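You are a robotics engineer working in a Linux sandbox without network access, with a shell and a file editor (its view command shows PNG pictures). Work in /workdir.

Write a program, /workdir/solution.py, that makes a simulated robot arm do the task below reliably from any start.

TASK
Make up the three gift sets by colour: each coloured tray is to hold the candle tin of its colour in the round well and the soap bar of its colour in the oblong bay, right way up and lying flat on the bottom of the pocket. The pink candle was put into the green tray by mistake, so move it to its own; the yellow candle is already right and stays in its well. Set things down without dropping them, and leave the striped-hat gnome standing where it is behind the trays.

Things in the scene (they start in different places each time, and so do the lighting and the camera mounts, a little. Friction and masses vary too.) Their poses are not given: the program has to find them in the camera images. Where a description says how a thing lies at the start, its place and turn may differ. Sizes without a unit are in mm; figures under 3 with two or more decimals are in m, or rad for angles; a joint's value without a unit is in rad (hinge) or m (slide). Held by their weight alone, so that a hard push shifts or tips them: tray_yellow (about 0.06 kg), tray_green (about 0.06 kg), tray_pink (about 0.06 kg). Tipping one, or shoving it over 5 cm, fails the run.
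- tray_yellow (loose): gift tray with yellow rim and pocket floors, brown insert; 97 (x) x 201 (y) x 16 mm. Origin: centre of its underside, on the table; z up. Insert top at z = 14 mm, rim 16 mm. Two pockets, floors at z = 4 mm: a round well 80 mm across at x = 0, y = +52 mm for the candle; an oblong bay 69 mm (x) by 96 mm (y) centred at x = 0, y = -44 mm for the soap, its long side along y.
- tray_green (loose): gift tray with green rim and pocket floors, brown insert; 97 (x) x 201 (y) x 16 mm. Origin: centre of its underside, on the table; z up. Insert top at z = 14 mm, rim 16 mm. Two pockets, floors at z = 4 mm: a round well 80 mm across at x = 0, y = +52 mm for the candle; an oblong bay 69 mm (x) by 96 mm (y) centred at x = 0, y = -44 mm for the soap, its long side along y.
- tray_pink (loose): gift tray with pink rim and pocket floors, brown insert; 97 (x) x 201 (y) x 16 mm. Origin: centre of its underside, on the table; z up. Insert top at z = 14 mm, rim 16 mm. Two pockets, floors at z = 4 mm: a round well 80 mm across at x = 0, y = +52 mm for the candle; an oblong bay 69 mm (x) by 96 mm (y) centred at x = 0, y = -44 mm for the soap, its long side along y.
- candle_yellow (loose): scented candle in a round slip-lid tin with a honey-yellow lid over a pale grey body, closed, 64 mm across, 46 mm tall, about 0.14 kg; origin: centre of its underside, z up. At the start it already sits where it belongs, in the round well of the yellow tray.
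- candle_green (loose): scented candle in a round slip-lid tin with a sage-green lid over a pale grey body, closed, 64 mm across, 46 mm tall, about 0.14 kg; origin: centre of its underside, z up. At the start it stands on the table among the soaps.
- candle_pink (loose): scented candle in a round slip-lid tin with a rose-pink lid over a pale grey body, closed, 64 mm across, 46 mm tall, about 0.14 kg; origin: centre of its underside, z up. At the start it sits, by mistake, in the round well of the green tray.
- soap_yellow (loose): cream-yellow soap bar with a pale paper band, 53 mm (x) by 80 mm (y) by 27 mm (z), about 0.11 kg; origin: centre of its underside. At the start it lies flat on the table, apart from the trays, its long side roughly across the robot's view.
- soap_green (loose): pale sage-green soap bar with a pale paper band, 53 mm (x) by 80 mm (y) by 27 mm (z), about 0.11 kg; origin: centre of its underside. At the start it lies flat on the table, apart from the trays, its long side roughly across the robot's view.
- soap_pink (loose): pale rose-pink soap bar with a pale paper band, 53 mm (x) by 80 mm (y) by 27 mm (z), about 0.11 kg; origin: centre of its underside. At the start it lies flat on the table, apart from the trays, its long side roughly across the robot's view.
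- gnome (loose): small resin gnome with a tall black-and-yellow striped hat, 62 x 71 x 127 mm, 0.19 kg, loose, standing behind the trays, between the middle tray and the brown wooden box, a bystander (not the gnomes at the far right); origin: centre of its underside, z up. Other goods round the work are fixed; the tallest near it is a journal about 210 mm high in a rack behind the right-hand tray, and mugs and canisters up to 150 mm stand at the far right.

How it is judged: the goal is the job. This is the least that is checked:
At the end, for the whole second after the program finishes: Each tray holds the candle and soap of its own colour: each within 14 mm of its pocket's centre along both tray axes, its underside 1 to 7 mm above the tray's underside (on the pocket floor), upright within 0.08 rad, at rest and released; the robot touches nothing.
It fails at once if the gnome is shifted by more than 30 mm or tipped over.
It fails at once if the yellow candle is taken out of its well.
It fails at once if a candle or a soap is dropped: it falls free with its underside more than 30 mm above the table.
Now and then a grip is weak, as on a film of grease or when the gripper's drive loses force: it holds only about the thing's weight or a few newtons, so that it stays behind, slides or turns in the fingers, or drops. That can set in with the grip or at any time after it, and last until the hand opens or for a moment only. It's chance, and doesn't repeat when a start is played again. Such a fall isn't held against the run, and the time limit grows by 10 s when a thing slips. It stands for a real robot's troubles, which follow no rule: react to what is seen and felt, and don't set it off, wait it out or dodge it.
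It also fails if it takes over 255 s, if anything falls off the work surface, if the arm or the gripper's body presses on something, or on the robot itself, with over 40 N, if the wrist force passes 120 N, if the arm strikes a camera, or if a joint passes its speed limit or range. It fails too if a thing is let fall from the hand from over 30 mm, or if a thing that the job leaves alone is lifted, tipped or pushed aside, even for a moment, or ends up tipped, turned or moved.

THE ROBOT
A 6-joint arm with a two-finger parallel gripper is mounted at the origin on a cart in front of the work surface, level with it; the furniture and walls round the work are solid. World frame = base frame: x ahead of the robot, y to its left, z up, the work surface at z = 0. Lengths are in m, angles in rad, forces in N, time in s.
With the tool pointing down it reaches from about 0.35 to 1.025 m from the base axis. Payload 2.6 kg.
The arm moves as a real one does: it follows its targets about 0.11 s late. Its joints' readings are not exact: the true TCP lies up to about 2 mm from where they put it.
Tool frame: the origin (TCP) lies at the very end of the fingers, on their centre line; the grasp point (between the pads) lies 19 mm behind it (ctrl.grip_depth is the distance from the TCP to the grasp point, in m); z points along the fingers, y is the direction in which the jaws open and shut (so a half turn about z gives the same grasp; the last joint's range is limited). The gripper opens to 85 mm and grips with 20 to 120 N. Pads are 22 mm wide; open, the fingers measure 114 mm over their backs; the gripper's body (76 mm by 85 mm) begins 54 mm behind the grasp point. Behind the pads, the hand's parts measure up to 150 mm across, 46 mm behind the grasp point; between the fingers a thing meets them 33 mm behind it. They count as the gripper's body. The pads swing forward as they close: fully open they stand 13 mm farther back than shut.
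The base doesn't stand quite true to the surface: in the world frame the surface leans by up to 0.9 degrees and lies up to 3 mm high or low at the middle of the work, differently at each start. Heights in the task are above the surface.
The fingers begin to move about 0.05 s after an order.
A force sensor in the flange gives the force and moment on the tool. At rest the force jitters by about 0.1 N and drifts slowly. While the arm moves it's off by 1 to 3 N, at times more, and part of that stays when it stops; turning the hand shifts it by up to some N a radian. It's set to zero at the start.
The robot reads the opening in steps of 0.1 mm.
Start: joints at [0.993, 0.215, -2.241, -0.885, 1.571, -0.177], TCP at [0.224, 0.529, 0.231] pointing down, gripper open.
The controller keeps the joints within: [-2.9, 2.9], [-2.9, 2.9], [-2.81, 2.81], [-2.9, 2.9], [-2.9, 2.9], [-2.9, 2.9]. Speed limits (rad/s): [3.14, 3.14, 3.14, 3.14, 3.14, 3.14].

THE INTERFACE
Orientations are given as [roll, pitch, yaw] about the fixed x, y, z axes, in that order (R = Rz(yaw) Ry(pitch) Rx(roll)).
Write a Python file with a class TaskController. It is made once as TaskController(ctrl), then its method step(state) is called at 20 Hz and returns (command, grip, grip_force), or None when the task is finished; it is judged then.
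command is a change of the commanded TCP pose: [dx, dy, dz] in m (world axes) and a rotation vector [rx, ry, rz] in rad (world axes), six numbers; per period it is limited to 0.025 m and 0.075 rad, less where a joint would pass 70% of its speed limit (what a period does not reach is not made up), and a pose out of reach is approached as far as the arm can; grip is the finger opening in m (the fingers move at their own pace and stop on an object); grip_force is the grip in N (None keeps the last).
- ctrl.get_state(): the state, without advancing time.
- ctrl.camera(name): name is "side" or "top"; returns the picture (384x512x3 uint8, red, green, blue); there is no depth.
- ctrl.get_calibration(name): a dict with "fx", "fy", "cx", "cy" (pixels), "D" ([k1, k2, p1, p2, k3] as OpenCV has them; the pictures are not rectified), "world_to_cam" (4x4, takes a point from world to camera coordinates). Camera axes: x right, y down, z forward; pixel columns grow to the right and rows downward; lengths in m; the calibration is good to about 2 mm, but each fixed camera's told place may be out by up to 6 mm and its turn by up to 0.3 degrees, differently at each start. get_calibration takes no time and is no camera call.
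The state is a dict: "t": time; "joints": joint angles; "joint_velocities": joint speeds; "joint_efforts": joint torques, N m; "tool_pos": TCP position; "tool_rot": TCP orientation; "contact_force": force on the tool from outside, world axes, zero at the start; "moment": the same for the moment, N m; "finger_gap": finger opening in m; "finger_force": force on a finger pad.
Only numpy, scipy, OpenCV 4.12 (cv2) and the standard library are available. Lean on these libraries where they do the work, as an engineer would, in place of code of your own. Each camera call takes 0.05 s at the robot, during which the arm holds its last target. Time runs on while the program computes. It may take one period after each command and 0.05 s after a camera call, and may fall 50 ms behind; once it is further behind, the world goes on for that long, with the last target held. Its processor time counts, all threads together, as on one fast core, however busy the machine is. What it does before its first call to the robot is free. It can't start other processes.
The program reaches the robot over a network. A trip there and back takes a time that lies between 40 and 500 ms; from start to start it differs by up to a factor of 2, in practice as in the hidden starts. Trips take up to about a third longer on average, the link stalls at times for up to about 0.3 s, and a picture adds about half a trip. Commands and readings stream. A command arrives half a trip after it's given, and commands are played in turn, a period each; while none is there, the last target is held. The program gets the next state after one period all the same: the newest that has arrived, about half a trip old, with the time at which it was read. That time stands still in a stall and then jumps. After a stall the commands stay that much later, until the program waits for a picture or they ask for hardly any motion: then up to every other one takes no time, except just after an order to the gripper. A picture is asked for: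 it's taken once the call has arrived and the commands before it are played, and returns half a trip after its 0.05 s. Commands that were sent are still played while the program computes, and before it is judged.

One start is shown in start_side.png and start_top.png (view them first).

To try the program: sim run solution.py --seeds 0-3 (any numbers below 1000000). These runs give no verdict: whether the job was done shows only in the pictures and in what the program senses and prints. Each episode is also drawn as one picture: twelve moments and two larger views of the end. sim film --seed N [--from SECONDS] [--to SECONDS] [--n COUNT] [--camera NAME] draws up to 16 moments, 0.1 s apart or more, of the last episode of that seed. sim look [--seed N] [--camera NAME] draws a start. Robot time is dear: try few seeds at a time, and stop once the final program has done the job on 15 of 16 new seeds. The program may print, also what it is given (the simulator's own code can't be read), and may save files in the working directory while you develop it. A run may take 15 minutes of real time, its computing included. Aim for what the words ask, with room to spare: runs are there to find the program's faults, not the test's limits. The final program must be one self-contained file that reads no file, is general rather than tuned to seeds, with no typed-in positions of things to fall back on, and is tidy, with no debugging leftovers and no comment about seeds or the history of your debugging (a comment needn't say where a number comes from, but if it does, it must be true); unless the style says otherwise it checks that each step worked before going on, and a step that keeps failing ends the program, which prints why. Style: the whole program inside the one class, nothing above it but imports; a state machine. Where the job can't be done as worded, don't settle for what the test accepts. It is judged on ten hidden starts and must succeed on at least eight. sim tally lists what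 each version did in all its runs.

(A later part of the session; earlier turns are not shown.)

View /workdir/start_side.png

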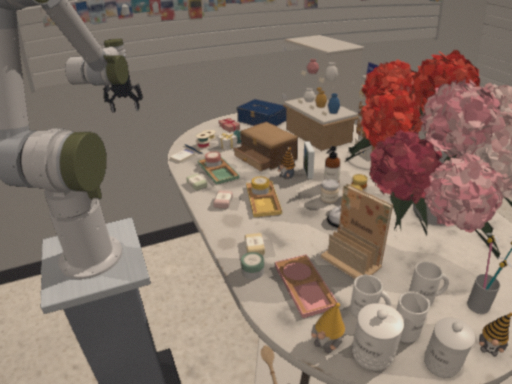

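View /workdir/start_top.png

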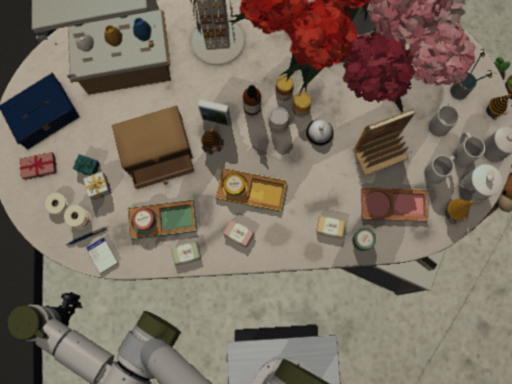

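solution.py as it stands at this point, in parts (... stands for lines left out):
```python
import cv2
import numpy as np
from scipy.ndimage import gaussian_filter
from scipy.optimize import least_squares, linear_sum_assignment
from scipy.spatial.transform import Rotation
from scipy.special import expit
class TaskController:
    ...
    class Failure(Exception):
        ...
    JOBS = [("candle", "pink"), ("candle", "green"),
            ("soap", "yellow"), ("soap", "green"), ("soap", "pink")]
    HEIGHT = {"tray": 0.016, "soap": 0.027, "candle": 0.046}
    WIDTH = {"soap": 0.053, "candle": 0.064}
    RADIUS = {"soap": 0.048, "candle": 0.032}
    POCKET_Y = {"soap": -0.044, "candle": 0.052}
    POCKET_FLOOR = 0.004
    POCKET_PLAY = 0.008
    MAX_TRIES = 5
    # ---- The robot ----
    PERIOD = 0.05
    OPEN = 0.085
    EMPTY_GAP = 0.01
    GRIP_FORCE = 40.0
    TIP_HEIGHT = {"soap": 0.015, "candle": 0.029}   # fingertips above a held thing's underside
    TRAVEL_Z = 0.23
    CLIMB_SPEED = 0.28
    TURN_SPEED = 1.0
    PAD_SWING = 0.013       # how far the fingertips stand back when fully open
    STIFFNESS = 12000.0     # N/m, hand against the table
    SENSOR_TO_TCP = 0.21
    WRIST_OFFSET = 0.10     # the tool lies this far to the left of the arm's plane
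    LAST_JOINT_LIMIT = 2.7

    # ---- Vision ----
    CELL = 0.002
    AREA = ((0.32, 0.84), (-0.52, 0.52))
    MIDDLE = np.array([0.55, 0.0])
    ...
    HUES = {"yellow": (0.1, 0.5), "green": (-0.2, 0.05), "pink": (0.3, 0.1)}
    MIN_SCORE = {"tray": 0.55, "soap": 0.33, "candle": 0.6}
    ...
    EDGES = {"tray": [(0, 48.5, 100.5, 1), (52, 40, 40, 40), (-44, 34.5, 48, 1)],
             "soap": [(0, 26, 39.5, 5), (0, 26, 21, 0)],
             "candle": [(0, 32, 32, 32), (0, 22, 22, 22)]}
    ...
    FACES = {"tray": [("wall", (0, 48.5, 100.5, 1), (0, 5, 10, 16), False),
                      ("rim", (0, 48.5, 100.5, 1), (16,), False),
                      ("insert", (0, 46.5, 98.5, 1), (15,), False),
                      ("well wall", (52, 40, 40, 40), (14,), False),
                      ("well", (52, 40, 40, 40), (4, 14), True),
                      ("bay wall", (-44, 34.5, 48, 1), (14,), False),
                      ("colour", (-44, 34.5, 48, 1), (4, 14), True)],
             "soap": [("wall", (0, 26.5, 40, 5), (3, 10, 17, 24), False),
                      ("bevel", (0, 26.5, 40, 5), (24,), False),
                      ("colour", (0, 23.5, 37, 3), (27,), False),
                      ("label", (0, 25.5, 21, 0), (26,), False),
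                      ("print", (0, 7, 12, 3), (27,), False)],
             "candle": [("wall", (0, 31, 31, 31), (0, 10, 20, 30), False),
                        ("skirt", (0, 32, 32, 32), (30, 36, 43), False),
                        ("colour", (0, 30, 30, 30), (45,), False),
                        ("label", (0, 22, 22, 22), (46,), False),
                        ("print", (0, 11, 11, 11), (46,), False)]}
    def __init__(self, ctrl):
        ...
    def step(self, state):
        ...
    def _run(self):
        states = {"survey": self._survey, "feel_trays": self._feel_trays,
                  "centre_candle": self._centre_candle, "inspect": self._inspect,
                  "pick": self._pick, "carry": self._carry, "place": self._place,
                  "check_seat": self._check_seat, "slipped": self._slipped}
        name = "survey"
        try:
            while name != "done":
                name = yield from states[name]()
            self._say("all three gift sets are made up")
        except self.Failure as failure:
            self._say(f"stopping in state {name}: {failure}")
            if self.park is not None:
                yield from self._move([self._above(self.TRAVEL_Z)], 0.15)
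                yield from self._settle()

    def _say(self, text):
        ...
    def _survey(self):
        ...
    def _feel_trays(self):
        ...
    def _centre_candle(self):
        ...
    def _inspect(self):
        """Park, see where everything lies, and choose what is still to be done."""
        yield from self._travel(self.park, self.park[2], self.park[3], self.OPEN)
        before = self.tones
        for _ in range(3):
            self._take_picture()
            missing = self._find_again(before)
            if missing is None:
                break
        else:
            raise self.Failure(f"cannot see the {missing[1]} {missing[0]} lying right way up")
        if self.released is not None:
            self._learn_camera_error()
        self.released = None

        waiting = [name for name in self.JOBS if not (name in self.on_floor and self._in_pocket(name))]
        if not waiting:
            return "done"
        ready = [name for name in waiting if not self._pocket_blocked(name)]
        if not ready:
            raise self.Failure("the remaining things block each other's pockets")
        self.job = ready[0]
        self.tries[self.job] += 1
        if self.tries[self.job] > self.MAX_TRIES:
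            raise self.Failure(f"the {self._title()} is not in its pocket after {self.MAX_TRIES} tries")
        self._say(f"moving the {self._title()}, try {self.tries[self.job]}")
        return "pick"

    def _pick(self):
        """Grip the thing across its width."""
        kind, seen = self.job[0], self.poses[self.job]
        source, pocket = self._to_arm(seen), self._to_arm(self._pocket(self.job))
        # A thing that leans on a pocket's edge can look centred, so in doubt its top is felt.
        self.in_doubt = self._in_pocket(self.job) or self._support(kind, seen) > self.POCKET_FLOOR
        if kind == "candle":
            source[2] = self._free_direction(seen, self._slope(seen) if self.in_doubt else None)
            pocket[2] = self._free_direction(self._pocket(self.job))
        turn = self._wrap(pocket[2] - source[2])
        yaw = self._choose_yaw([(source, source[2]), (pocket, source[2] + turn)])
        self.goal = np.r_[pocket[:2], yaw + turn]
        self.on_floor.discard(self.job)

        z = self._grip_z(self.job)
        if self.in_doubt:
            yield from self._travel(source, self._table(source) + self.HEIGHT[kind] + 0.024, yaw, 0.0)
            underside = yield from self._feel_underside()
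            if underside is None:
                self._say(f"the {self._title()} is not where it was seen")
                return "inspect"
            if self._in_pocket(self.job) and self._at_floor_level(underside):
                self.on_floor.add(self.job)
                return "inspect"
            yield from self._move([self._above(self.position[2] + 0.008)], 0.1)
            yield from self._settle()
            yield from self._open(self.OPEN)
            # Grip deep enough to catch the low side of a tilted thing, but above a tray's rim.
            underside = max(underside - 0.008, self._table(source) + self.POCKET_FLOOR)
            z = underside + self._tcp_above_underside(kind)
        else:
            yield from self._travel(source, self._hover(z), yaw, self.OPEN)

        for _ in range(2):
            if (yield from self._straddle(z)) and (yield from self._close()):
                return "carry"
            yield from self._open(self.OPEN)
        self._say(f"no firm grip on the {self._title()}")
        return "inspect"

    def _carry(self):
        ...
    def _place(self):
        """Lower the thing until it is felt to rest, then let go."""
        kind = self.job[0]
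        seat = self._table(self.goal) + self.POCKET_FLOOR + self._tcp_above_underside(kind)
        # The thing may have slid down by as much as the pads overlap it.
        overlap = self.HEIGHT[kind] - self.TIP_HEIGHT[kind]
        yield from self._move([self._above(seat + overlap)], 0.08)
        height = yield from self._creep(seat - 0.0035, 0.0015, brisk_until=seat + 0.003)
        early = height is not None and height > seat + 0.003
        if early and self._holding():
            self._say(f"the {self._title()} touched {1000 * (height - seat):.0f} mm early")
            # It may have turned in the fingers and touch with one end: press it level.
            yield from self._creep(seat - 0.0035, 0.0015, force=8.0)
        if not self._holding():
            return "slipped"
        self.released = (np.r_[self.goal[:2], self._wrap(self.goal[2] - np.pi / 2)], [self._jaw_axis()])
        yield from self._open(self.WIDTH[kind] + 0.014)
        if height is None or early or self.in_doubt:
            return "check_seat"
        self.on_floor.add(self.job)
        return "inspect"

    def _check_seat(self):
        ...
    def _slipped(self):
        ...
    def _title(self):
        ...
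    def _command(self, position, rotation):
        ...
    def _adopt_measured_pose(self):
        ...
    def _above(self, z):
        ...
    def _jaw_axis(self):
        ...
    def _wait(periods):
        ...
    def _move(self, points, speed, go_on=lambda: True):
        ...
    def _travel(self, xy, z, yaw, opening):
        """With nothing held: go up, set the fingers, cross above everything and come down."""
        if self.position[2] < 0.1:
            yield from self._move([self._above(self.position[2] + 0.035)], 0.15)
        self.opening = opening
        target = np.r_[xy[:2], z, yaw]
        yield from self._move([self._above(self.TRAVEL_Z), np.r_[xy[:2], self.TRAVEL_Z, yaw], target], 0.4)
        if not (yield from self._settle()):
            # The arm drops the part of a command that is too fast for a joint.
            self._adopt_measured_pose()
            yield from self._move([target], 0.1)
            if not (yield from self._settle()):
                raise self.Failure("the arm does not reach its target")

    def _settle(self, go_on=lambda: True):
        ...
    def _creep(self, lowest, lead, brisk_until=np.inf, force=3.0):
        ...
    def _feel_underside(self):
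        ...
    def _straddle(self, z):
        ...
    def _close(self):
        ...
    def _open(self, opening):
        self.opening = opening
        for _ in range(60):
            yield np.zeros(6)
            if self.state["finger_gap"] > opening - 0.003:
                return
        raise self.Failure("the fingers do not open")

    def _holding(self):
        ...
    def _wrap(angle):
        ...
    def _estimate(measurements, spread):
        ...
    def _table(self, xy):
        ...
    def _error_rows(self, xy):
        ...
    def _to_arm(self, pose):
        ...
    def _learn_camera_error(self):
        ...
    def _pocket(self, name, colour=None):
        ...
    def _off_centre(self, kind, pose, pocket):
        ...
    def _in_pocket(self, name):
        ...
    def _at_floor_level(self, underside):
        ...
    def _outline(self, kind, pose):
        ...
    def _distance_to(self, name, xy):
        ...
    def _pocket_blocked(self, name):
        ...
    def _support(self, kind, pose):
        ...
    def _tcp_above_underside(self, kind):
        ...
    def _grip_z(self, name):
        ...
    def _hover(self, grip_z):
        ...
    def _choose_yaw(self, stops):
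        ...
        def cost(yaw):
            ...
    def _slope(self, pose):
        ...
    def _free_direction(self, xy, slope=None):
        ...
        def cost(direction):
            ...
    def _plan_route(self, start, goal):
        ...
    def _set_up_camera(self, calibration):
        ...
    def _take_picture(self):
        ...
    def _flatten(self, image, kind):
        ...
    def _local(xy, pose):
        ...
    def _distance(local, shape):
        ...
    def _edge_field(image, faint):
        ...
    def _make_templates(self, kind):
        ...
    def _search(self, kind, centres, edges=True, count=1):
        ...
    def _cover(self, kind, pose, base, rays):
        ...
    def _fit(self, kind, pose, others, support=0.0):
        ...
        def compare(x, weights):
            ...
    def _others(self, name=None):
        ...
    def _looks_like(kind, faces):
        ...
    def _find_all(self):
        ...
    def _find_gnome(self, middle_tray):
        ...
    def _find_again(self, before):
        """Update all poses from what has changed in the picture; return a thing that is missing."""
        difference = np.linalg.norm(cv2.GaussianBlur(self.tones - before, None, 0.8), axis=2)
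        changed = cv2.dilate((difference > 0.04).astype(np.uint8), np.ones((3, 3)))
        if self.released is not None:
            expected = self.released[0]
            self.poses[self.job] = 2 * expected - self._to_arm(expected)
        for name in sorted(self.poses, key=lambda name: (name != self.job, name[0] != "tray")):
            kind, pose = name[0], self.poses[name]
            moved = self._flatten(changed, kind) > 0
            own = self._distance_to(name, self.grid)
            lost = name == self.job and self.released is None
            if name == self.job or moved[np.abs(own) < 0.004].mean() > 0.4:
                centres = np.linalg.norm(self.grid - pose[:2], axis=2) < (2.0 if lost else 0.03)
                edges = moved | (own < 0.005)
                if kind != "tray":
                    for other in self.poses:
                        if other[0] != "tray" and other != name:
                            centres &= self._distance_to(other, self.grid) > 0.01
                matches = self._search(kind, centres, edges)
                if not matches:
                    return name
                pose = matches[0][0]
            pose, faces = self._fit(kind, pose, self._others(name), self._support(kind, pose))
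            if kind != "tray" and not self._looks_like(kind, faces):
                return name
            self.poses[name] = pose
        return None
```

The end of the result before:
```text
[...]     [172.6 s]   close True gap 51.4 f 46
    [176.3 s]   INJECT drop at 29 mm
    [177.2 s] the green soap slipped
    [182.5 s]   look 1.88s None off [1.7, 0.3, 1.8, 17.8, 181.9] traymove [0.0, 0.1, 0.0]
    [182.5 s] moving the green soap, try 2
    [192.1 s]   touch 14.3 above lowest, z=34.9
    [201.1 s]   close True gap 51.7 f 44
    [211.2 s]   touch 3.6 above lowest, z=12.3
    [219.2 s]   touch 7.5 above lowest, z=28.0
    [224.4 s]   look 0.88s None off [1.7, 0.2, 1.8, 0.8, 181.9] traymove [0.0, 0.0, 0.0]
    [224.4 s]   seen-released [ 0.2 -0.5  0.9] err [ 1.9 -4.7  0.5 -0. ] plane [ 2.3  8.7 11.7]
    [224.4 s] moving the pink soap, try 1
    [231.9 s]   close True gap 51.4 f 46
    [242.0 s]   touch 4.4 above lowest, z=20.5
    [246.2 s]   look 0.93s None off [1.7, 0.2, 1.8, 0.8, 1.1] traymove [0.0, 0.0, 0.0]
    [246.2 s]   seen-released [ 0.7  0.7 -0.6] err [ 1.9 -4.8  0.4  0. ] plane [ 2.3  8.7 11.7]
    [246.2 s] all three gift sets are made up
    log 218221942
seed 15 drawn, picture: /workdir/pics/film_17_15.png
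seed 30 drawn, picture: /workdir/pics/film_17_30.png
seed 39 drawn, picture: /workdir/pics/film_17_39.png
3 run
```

```bash
cd /workdir; export OMP_NUM_THREADS=1 OPENBLAS_NUM_THREADS=1; python3 - <<'E'
s=open('solution.py').read()
def rep(a,b,n=1):
    global s
    assert s.count(a)==n,(s.count(a),a)
    s=s.replace(a,b)
rep("seat - 0.0035, 0.0015","seat - 0.01, 0.0015",2)
rep('''        early = height is not None and height > seat + 0.003
        if early and self._holding():''','''        if height is not None and height > seat + 0.003 and self._holding():''')
rep("if height is None or early or self.in_doubt:","if height is None or abs(height - seat) > 0.003 or self.in_doubt:")
rep('''            # Grip deep enough''','''            yield from self._move([self._above(self._hover(underside + self._tcp_above_underside(kind)))], 0.1)
            # Grip deep enough''')
rep('''        self.opening = opening
        for _ in range(60):''','''        self.opening = opening
        for _ in range(100):''')
rep('''            if name == self.job or moved[np.abs(own) < 0.004].mean() > 0.4:
''','''            disturbed = name == self.job or moved[np.abs(own) < 0.004].mean() > 0.4
            if disturbed:
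''')
rep('''            if kind != "tray" and not self._looks_like(kind, faces):
                return name''','''            if disturbed and kind != "tray" and not self._looks_like(kind, faces):
                return name''')
rep('''            self._say("all three gift sets are made up")
''','''            worst = max(self._off_centre(job[0], self.poses[job], self._pocket(job)) for job in self.JOBS)
            self._say(f"all three gift sets are made up; nothing moved is over {1000 * worst:.1f} mm off centre")
''')
rep('''        self._say(f"moving the {self._title()}, try''','''        self._say(f"going for the {self._title()}, try''')
rep('''    CLIMB_SPEED = 0.28
    TURN_SPEED = 1.0
''','''    CLIMB_SPEED = 0.28      # m/s
    TURN_SPEED = 1.0        # rad/s
''')
open('solution.py','w').write(s)
E
python3 - <<'E'
from solution import *
import pickle,glob
class C:
    def __init__(s,im,cal): s.im,s.cal=im,cal
    def get_calibration(s,n): return s.cal
    def camera(s,n): return s.im
for f in sorted(glob.glob('runs/*')):
    d=pickle.load(open(f,'rb'))
    if len(d['pics'])<7: continue
    c=TaskController(C(d['pics'][-1]['im'],d['cal']));c._take_picture();c.poses=d['poses'];c.MIN_SCORE=dict.fromkeys(c.HEIGHT,.1)
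    o=[]
    for n,p in c.poses.items():
        m=c._search(n[0],np.linalg.norm(c.grid-p[:2],axis=2)<.03,c._distance_to(n,c.grid)<.005)[0]
        o.append('%s %.2f/%.0f'%(n[0][0],m[1],1e3*np.linalg.norm((m[0]-p)[:2])))
    print(f,*o)
E
sed -n 1,420p solution.py; awk 'length>120' solution.py
```

```text
runs/216340241.pk t 0.80/0 t 0.89/1 t 0.85/2 c 0.92/2 c 0.81/2 c 0.88/1 s 0.71/2 s 0.62/2 s 0.58/2
runs/216776860.pk t 0.79/2 t 0.85/1 t 0.86/0 c 0.89/1 c 0.84/0 c 0.83/1 s 0.77/1 s 0.73/1 s 0.74/2
runs/216776864.pk t 0.72/1 t 0.87/0 t 0.80/1 c 0.92/1 c 0.83/2 c 0.88/1 s 0.79/1 s 0.75/3 s 0.72/1
runs/216776867.pk t 0.79/1 t 0.89/1 t 0.88/0 c 0.92/1 c 0.86/1 c 0.84/2 s 0.78/1 s 0.77/1 s 0.77/1
runs/216776898.pk t 0.85/1 t 0.90/1 t 0.87/1 c 0.93/1 c 0.87/0 c 0.87/1 s 0.79/1 s 0.80/1 s 0.74/2
runs/217138950.pk t 0.84/1 t 0.91/1 t 0.86/2 c 0.92/1 c 0.83/1 c 0.86/1 s 0.73/0 s 0.68/2 s 0.56/1
runs/217725325.pk t 0.75/1 t 0.85/1 t 0.70/1 c 0.92/1 c 0.84/1 c 0.85/1 s 0.75/1 s 0.77/1 s 0.64/3
runs/217725446.pk t 0.82/2 t 0.88/1 t 0.83/1 c 0.88/2 c 0.84/1 c 0.82/1 s 0.76/0 s 0.79/1 s 0.76/1
runs/218221856.pk t 0.84/2 t 0.89/1 t 0.81/2 c 0.91/1 c 0.82/1 c 0.86/2 s 0.73/1 s 0.74/1 s 0.65/1
runs/218221860.pk t 0.76/1 t 0.85/1 t 0.79/1 c 0.92/1 c 0.84/1 c 0.86/1 s 0.76/0 s 0.77/1 s 0.76/2
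runs/218221942.pk t 0.85/1 t 0.89/1 t 0.90/1 c 0.91/1 c 0.86/1 c 0.88/2 s 0.78/1 s 0.79/1 s 0.75/2
import cv2
import numpy as np
from scipy.ndimage import gaussian_filter
from scipy.optimize import least_squares, linear_sum_assignment
from scipy.spatial.transform import Rotation
from scipy.special import expit


class TaskController:
    """Makes up three gift sets: each tray gets the candle and the soap of its colour.

    survey -> feel_trays -> centre_candle -> inspect -> pick -> carry -> place -> inspect ...
    with check_seat after a doubtful set-down, and slipped after a lost grip.

    Each state is a generator that yields one arm command per period and returns the name of
    the next state. Every attempt ends in inspect, which looks at what came of it.
    A thing is named (kind, colour); its pose is (x, y, yaw) as the top camera sees it.
    """

    class Failure(Exception):
        """A step cannot be done; the message says why."""

    # ---- The task ----
    # The pink candle leaves the green well before the green candle goes in.
    JOBS = [("candle", "pink"), ("candle", "green"),
            ("soap", "yellow"), ("soap", "green"), ("soap", "pink")]
    HEIGHT = {"tray": 0.016, "soap": 0.027, "candle": 0.046}
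    WIDTH = {"soap": 0.053, "candle": 0.064}
    RADIUS = {"soap": 0.048, "candle": 0.032}
    POCKET_Y = {"soap": -0.044, "candle": 0.052}
    POCKET_FLOOR = 0.004
    POCKET_PLAY = 0.008
    MAX_TRIES = 5

    # ---- The robot ----
    PERIOD = 0.05
    OPEN = 0.085
    EMPTY_GAP = 0.01
    GRIP_FORCE = 40.0
    TIP_HEIGHT = {"soap": 0.015, "candle": 0.029}   # fingertips above a held thing's underside
    TRAVEL_Z = 0.23
    CLIMB_SPEED = 0.28      # m/s
    TURN_SPEED = 1.0        # rad/s
    PAD_SWING = 0.013       # how far the fingertips stand back when fully open
    STIFFNESS = 12000.0     # N/m, hand against the table
    SENSOR_TO_TCP = 0.21
    WRIST_OFFSET = 0.10     # the tool lies this far to the left of the arm's plane
    LAST_JOINT_LIMIT = 2.7

    # ---- Vision ----
    CELL = 0.002
    AREA = ((0.32, 0.84), (-0.52, 0.52))
    MIDDLE = np.array([0.55, 0.0])
    # Chroma as (red - green, yellow - blue).
    HUES = {"yellow": (0.1, 0.5), "green": (-0.2, 0.05), "pink": (0.3, 0.1)}
    MIN_SCORE = {"tray": 0.55, "soap": 0.33, "candle": 0.6}
    # A shape is a rounded box in mm: (centre y, half x, half y, corner radius).
    # The edges seen from above, outline first.
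    EDGES = {"tray": [(0, 48.5, 100.5, 1), (52, 40, 40, 40), (-44, 34.5, 48, 1)],
             "soap": [(0, 26, 39.5, 5), (0, 26, 21, 0)],
             "candle": [(0, 32, 32, 32), (0, 22, 22, 22)]}
    # Faces of one colour each, in painting order: (name, shape, heights, sunk). A raised face
    # shows where a ray meets the shape at any of the heights, a sunk one where at all of them.
    FACES = {"tray": [("wall", (0, 48.5, 100.5, 1), (0, 5, 10, 16), False),
                      ("rim", (0, 48.5, 100.5, 1), (16,), False),
                      ("insert", (0, 46.5, 98.5, 1), (15,), False),
                      ("well wall", (52, 40, 40, 40), (14,), False),
                      ("well", (52, 40, 40, 40), (4, 14), True),
                      ("bay wall", (-44, 34.5, 48, 1), (14,), False),
                      ("colour", (-44, 34.5, 48, 1), (4, 14), True)],
             "soap": [("wall", (0, 26.5, 40, 5), (3, 10, 17, 24), False),
                      ("bevel", (0, 26.5, 40, 5), (24,), False),
                      ("colour", (0, 23.5, 37, 3), (27,), False),
                      ("label", (0, 25.5, 21, 0), (26,), False),
                      ("print", (0, 7, 12, 3), (27,), False)],
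             "candle": [("wall", (0, 31, 31, 31), (0, 10, 20, 30), False),
                        ("skirt", (0, 32, 32, 32), (30, 36, 43), False),
                        ("colour", (0, 30, 30, 30), (45,), False),
                        ("label", (0, 22, 22, 22), (46,), False),
                        ("print", (0, 11, 11, 11), (46,), False)]}

    def __init__(self, ctrl):
        cv2.setNumThreads(1)
        self.ctrl = ctrl
        self.templates = {kind: self._make_templates(kind) for kind in self.EDGES}
        self._set_up_camera(ctrl.get_calibration("top"))

        self.state = None           # newest robot state
        self.forces = []            # the last few force and moment readings
        self.load = None            # force and moment that the last creep ran into
        self.position = None        # commanded TCP position
        self.rotation = None        # commanded TCP orientation
        self.opening = self.OPEN
        self.park = None            # (x, y, z, yaw) from which the arm hides nothing

        self.tones = None           # newest picture
        self.poses = {}
        self.gnome = None
        self.touches = []           # (row, value, sigma) for the table plane
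        self.plane = np.zeros(3)
        self.sightings = []         # (row, value, sigma) for the camera's error
        self.camera_error = np.zeros(4)

        self.job = None             # the thing being handled
        self.goal = None            # (x, y, yaw) of the hand over the job's pocket
        self.in_doubt = False       # whether the job may have lain askew when it was gripped
        self.released = None        # (pose, jaw axes) of the job, if it was let go on purpose
        self.on_floor = set()       # things that were felt to lie on their pocket's floor
        self.tries = dict.fromkeys(self.JOBS, 0)
        self.machine = self._run()

    def step(self, state):
        self.state = state
        self.forces = self.forces[-3:] + [np.r_[state["contact_force"], state["moment"]]]
        command = next(self.machine, None)
        return None if command is None else (command, self.opening, self.GRIP_FORCE)

    def _run(self):
        states = {"survey": self._survey, "feel_trays": self._feel_trays,
                  "centre_candle": self._centre_candle, "inspect": self._inspect,
                  "pick": self._pick, "carry": self._carry, "place": self._place,
                  "check_seat": self._check_seat, "slipped": self._slipped}
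        name = "survey"
        try:
            while name != "done":
                name = yield from states[name]()
            worst = max(self._off_centre(job[0], self.poses[job], self._pocket(job)) for job in self.JOBS)
            self._say(f"all three gift sets are made up; nothing moved is over {1000 * worst:.1f} mm off centre")
        except self.Failure as failure:
            self._say(f"stopping in state {name}: {failure}")
            if self.park is not None:
                yield from self._move([self._above(self.TRAVEL_Z)], 0.15)
                yield from self._settle()

    def _say(self, text):
        print(f"[{self.state['t']:5.1f} s] {text}")

    # ================================ States ================================

    def _survey(self):
        """Find everything while the arm is still out of the way."""
        for _ in range(3):
            self._take_picture()
            if self._find_all():
                break
        else:
            raise self.Failure("cannot find three trays, three candles and three soaps")
        yield from self._wait(4)
        self._adopt_measured_pose()
        self.park = self._above(self.position[2])
        return "feel_trays"

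    def _feel_trays(self):
        """Touch the floor of each empty bay to learn how the table lies."""
        bays = sorted((self._pocket(("soap", colour)) for colour in self.HUES), key=lambda p: -p[1])
        for bay, doubt in zip(bays, (0.013, 0.008, 0.007)):
            floor = self._table(bay) + self.POCKET_FLOOR
            # The shut jaws are longest along the jaw axis, so that lies along the bay.
            yaw = self._choose_yaw([(bay, bay[2] + np.pi / 2)])
            yield from self._travel(bay, floor + doubt, yaw, 0.0)
            height = yield from self._creep(floor - 0.014, 0.002)
            if height is None:
                raise self.Failure("felt no floor in a tray")
            self.touches.append((np.r_[1, bay[:2] - self.MIDDLE], height - self.POCKET_FLOOR, 0.0005))
            self.plane = self._estimate(self.touches, [0.003, 0.009, 0.009])
        return "centre_candle"

    def _centre_candle(self):
        """Squeeze the green candle from two directions, which centres it under the hand.

        Where the camera then sees it gives the camera's error."""
        self.job = ("candle", "green")
        pose = self.poses[self.job]
        z = self._grip_z(self.job)
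        hover = self._hover(z)
        yaw = self._choose_yaw([(pose, 0.0)])
        yield from self._travel(pose, hover, yaw, self.OPEN)
        axes = []
        for turn in (0.0, -np.sign(yaw) * np.pi / 2):
            yield from self._move([np.r_[self.position[:2], hover, yaw + turn]], 0.1)
            for _ in range(self.MAX_TRIES):
                if (yield from self._straddle(z)) and (yield from self._close()):
                    break
                yield from self._open(self.OPEN)
            else:
                raise self.Failure("cannot get the fingers round the green candle")
            axes.append(self._jaw_axis())
            self.released = (np.r_[self.state["tool_pos"][:2], 0.0], axes)
            yield from self._open(self.OPEN)
            yield from self._move([self._above(hover)], 0.1)
        return "inspect"

    def _inspect(self):
        """Park, see where everything lies, and choose what is still to be done."""
        yield from self._travel(self.park, self.park[2], self.park[3], self.OPEN)
        before = self.tones
        for _ in range(3):
            self._take_picture()
            missing = self._find_again(before)
            if missing is None:
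                break
        else:
            raise self.Failure(f"cannot see the {missing[1]} {missing[0]} lying right way up")
        if self.released is not None:
            self._learn_camera_error()
        self.released = None

        waiting = [name for name in self.JOBS if not (name in self.on_floor and self._in_pocket(name))]
        if not waiting:
            return "done"
        ready = [name for name in waiting if not self._pocket_blocked(name)]
        if not ready:
            raise self.Failure("the remaining things block each other's pockets")
        self.job = ready[0]
        self.tries[self.job] += 1
        if self.tries[self.job] > self.MAX_TRIES:
            raise self.Failure(f"the {self._title()} is not in its pocket after {self.MAX_TRIES} tries")
        self._say(f"going for the {self._title()}, try {self.tries[self.job]}")
        return "pick"

    def _pick(self):
        """Grip the thing across its width."""
        kind, seen = self.job[0], self.poses[self.job]
        source, pocket = self._to_arm(seen), self._to_arm(self._pocket(self.job))
        # A thing that leans on a pocket's edge can look centred, so in doubt its top is felt.
        self.in_doubt = self._in_pocket(self.job) or self._support(kind, seen) > self.POCKET_FLOOR
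        if kind == "candle":
            source[2] = self._free_direction(seen, self._slope(seen) if self.in_doubt else None)
            pocket[2] = self._free_direction(self._pocket(self.job))
        turn = self._wrap(pocket[2] - source[2])
        yaw = self._choose_yaw([(source, source[2]), (pocket, source[2] + turn)])
        self.goal = np.r_[pocket[:2], yaw + turn]
        self.on_floor.discard(self.job)

        z = self._grip_z(self.job)
        if self.in_doubt:
            yield from self._travel(source, self._table(source) + self.HEIGHT[kind] + 0.024, yaw, 0.0)
            underside = yield from self._feel_underside()
            if underside is None:
                self._say(f"the {self._title()} is not where it was seen")
                return "inspect"
            if self._in_pocket(self.job) and self._at_floor_level(underside):
                self.on_floor.add(self.job)
                return "inspect"
            yield from self._move([self._above(self.position[2] + 0.008)], 0.1)
            yield from self._settle()
            yield from self._open(self.OPEN)
            yield from self._move([self._above(self._hover(underside + self._tcp_above_underside(kind)))], 0.1)
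            # Grip deep enough to catch the low side of a tilted thing, but above a tray's rim.
            underside = max(underside - 0.008, self._table(source) + self.POCKET_FLOOR)
            z = underside + self._tcp_above_underside(kind)
        else:
            yield from self._travel(source, self._hover(z), yaw, self.OPEN)

        for _ in range(2):
            if (yield from self._straddle(z)) and (yield from self._close()):
                return "carry"
            yield from self._open(self.OPEN)
        self._say(f"no firm grip on the {self._title()}")
        return "inspect"

    def _carry(self):
        """Carry the thing low, round the others where there is room, to above its pocket."""
        start = self._above(self.position[2])
        via, share, clearance = self._plan_route(start[:2], self.goal[:2])
        level = clearance + self._tcp_above_underside(self.job[0])
        lift = np.r_[start[:2], max(self._table(start) + level, start[2] + 0.015), start[3]]
        middle = np.r_[via, self._table(via) + level, start[3] + share * (self.goal[2] - start[3])]
        end = np.r_[self.goal[:2], self._table(self.goal) + level, self.goal[2]]
        for points, speed in (([lift], 0.08), ([middle, end], 0.2)):
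            yield from self._move(points, speed, self._holding)
            yield from self._settle(self._holding)
            if not self._holding():
                return "slipped"
        return "place"

    def _place(self):
        """Lower the thing until it is felt to rest, then let go."""
        kind = self.job[0]
        seat = self._table(self.goal) + self.POCKET_FLOOR + self._tcp_above_underside(kind)
        # The thing may have slid down by as much as the pads overlap it.
        overlap = self.HEIGHT[kind] - self.TIP_HEIGHT[kind]
        yield from self._move([self._above(seat + overlap)], 0.08)
        height = yield from self._creep(seat - 0.01, 0.0015, brisk_until=seat + 0.003)
        if height is not None and height > seat + 0.003 and self._holding():
            self._say(f"the {self._title()} touched {1000 * (height - seat):.0f} mm early")
            # It may have turned in the fingers and touch with one end: press it level.
            yield from self._creep(seat - 0.01, 0.0015, force=8.0)
        if not self._holding():
            return "slipped"
        self.released = (np.r_[self.goal[:2], self._wrap(self.goal[2] - np.pi / 2)], [self._jaw_axis()])
        yield from self._open(self.WIDTH[kind] + 0.014)
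        if height is None or abs(height - seat) > 0.003 or self.in_doubt:
            return "check_seat"
        self.on_floor.add(self.job)
        return "inspect"

    def _check_seat(self):
        """The set-down left doubt that the thing lies flat in its pocket: feel how high its top is."""
        yield from self._move([self._above(self._table(self.goal) + self.HEIGHT[self.job[0]] + 0.02)], 0.15)
        yield from self._settle()
        self.opening = 0.0
        yield from self._wait(12)
        underside = yield from self._feel_underside()
        if underside is not None and self._at_floor_level(underside):
            self.on_floor.add(self.job)
        else:
            self._say(f"the {self._title()} does not lie flat in its pocket")
        return "inspect"

    def _slipped(self):
        """The grip is lost. If the fingers still pinch the thing, set it down where it is."""
        self._say(f"the {self._title()} slipped")
        yield from self._wait(10)
        if self.state["finger_gap"] > self.EMPTY_GAP:
            yield from self._creep(self._table(self.position) + self._tcp_above_underside(self.job[0]), 0.003)
            yield from self._open(self.OPEN)
        return "inspect"

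    def _title(self):
        return f"{self.job[1]} {self.job[0]}"

    # ================================ Motion ================================

    def _command(self, position, rotation):
        """The command that takes the commanded pose to the given one."""
        command = np.r_[position - self.position, (rotation * self.rotation.inv()).as_rotvec()]
        self.position, self.rotation = np.array(position), rotation
        return command

    def _adopt_measured_pose(self):
        self.position = np.array(self.state["tool_pos"])
        self.rotation = Rotation.from_euler("xyz", self.state["tool_rot"])

    def _above(self, z):
        """The commanded (x, y, z, yaw) at another height."""
        return np.r_[self.position[:2], z, self.rotation.as_euler("xyz")[2]]

    def _jaw_axis(self):
        return self.rotation.apply([0, 1, 0])[:2]

    @staticmethod
    def _wait(periods):
        for _ in range(periods):
            yield np.zeros(6)

    def _move(self, points, speed, go_on=lambda: True):
        """Go through (x, y, z, yaw) points with the hand pointing down, rounding the corners."""
        points = np.array([self._above(self.position[2])] + list(points))
        legs = np.diff(points, axis=0)
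        durations = np.max([np.linalg.norm(legs[:, :3], axis=1) / speed, np.abs(legs[:, 2]) / self.CLIMB_SPEED,
                            np.abs(legs[:, 3]) / self.TURN_SPEED], axis=0)
        times = np.r_[0, np.cumsum(durations + 1e-6)]
        window = np.hanning(11)[1:-1]
        ticks = np.arange(1 - len(window), times[-1] / self.PERIOD + len(window)) * self.PERIOD
        path = np.column_stack([np.convolve(np.interp(ticks, times, column), window / window.sum(), "valid")
                                for column in points.T])
        radius = np.linalg.norm(path[:, :2], axis=1, keepdims=True)
        path[:, :2] *= np.maximum(radius, min(0.44, radius[0, 0], radius[-1, 0])) / radius
        for point in path:
            if not go_on():
                return
            yield self._command(point[:3], Rotation.from_euler("xyz", [np.pi, 0, point[3]]))

    def _travel(self, xy, z, yaw, opening):
        """With nothing held: go up, set the fingers, cross above everything and come down."""
        if self.position[2] < 0.1:
            yield from self._move([self._above(self.position[2] + 0.035)], 0.15)
        self.opening = opening
        target = np.r_[xy[:2], z, yaw]
        yield from self._move([self._above(self.TRAVEL_Z), np.r_[xy[:2], self.TRAVEL_Z, yaw], target], 0.4)
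        if not (yield from self._settle()):
            # The arm drops the part of a command that is too fast for a joint.
            self._adopt_measured_pose()
            yield from self._move([target], 0.1)
            if not (yield from self._settle()):
                raise self.Failure("the arm does not reach its target")

    def _settle(self, go_on=lambda: True):
        """Wait for the readings to show the arm at rest on its target; tell whether they do."""
        for period in range(60):
            turn = Rotation.from_euler("xyz", self.state["tool_rot"]) * self.rotation.inv()
            # Friction in the joints can hold the arm a little off its target.
            tolerance = 0.001 if period < 25 else 0.003
            if (np.linalg.norm(self.state["tool_pos"] - self.position) < tolerance and turn.magnitude() < 0.01
                    and np.abs(self.state["joint_velocities"]).max() < 0.02):
                return True
            if not go_on():
                break
            yield np.zeros(6)
        return False

    def _creep(self, lowest, lead, brisk_until=np.inf, force=3.0):
        """Go down until something is felt; return the height of the touch, or None at `lowest`.

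        The command never leads the newest reading by more than `lead` (2.5 times that above
        `brisk_until`), which bounds the force however late the readings are."""
        yield from self._settle()
        yield from self._wait(3)
        rest = np.mean(self.forces, axis=0)
        waited = 0
        while True:
            z = self.state["tool_pos"][2]
            self.load = self.forces[-1] - rest
            if self.load[2] > force:
                height = z + self.load[2] / self.STIFFNESS
                yield self._command(np.r_[self.position[:2], height], self.rotation)
                return height
            # Friction in the joints can hold the arm back, so no wait for it is endless.
            overdue = waited > 25
            if z < lowest + 0.0005 or (overdue and self.position[2] <= lowest):
                return None
            limit = -np.inf if overdue else min(z - lead, max(z - 2.5 * lead, brisk_until))
            z = min(self.position[2], max(self.position[2] - 0.0006, limit, lowest))
            waited = waited + 1 if self.position[2] - z < 0.00005 else 0
            yield self._command(np.r_[self.position[:2], z], self.rotation)

    def _feel_underside(self):
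        """Touch the job's top with the shut fingers; return how high its underside is, or None."""
        height = self.HEIGHT[self.job[0]]
```

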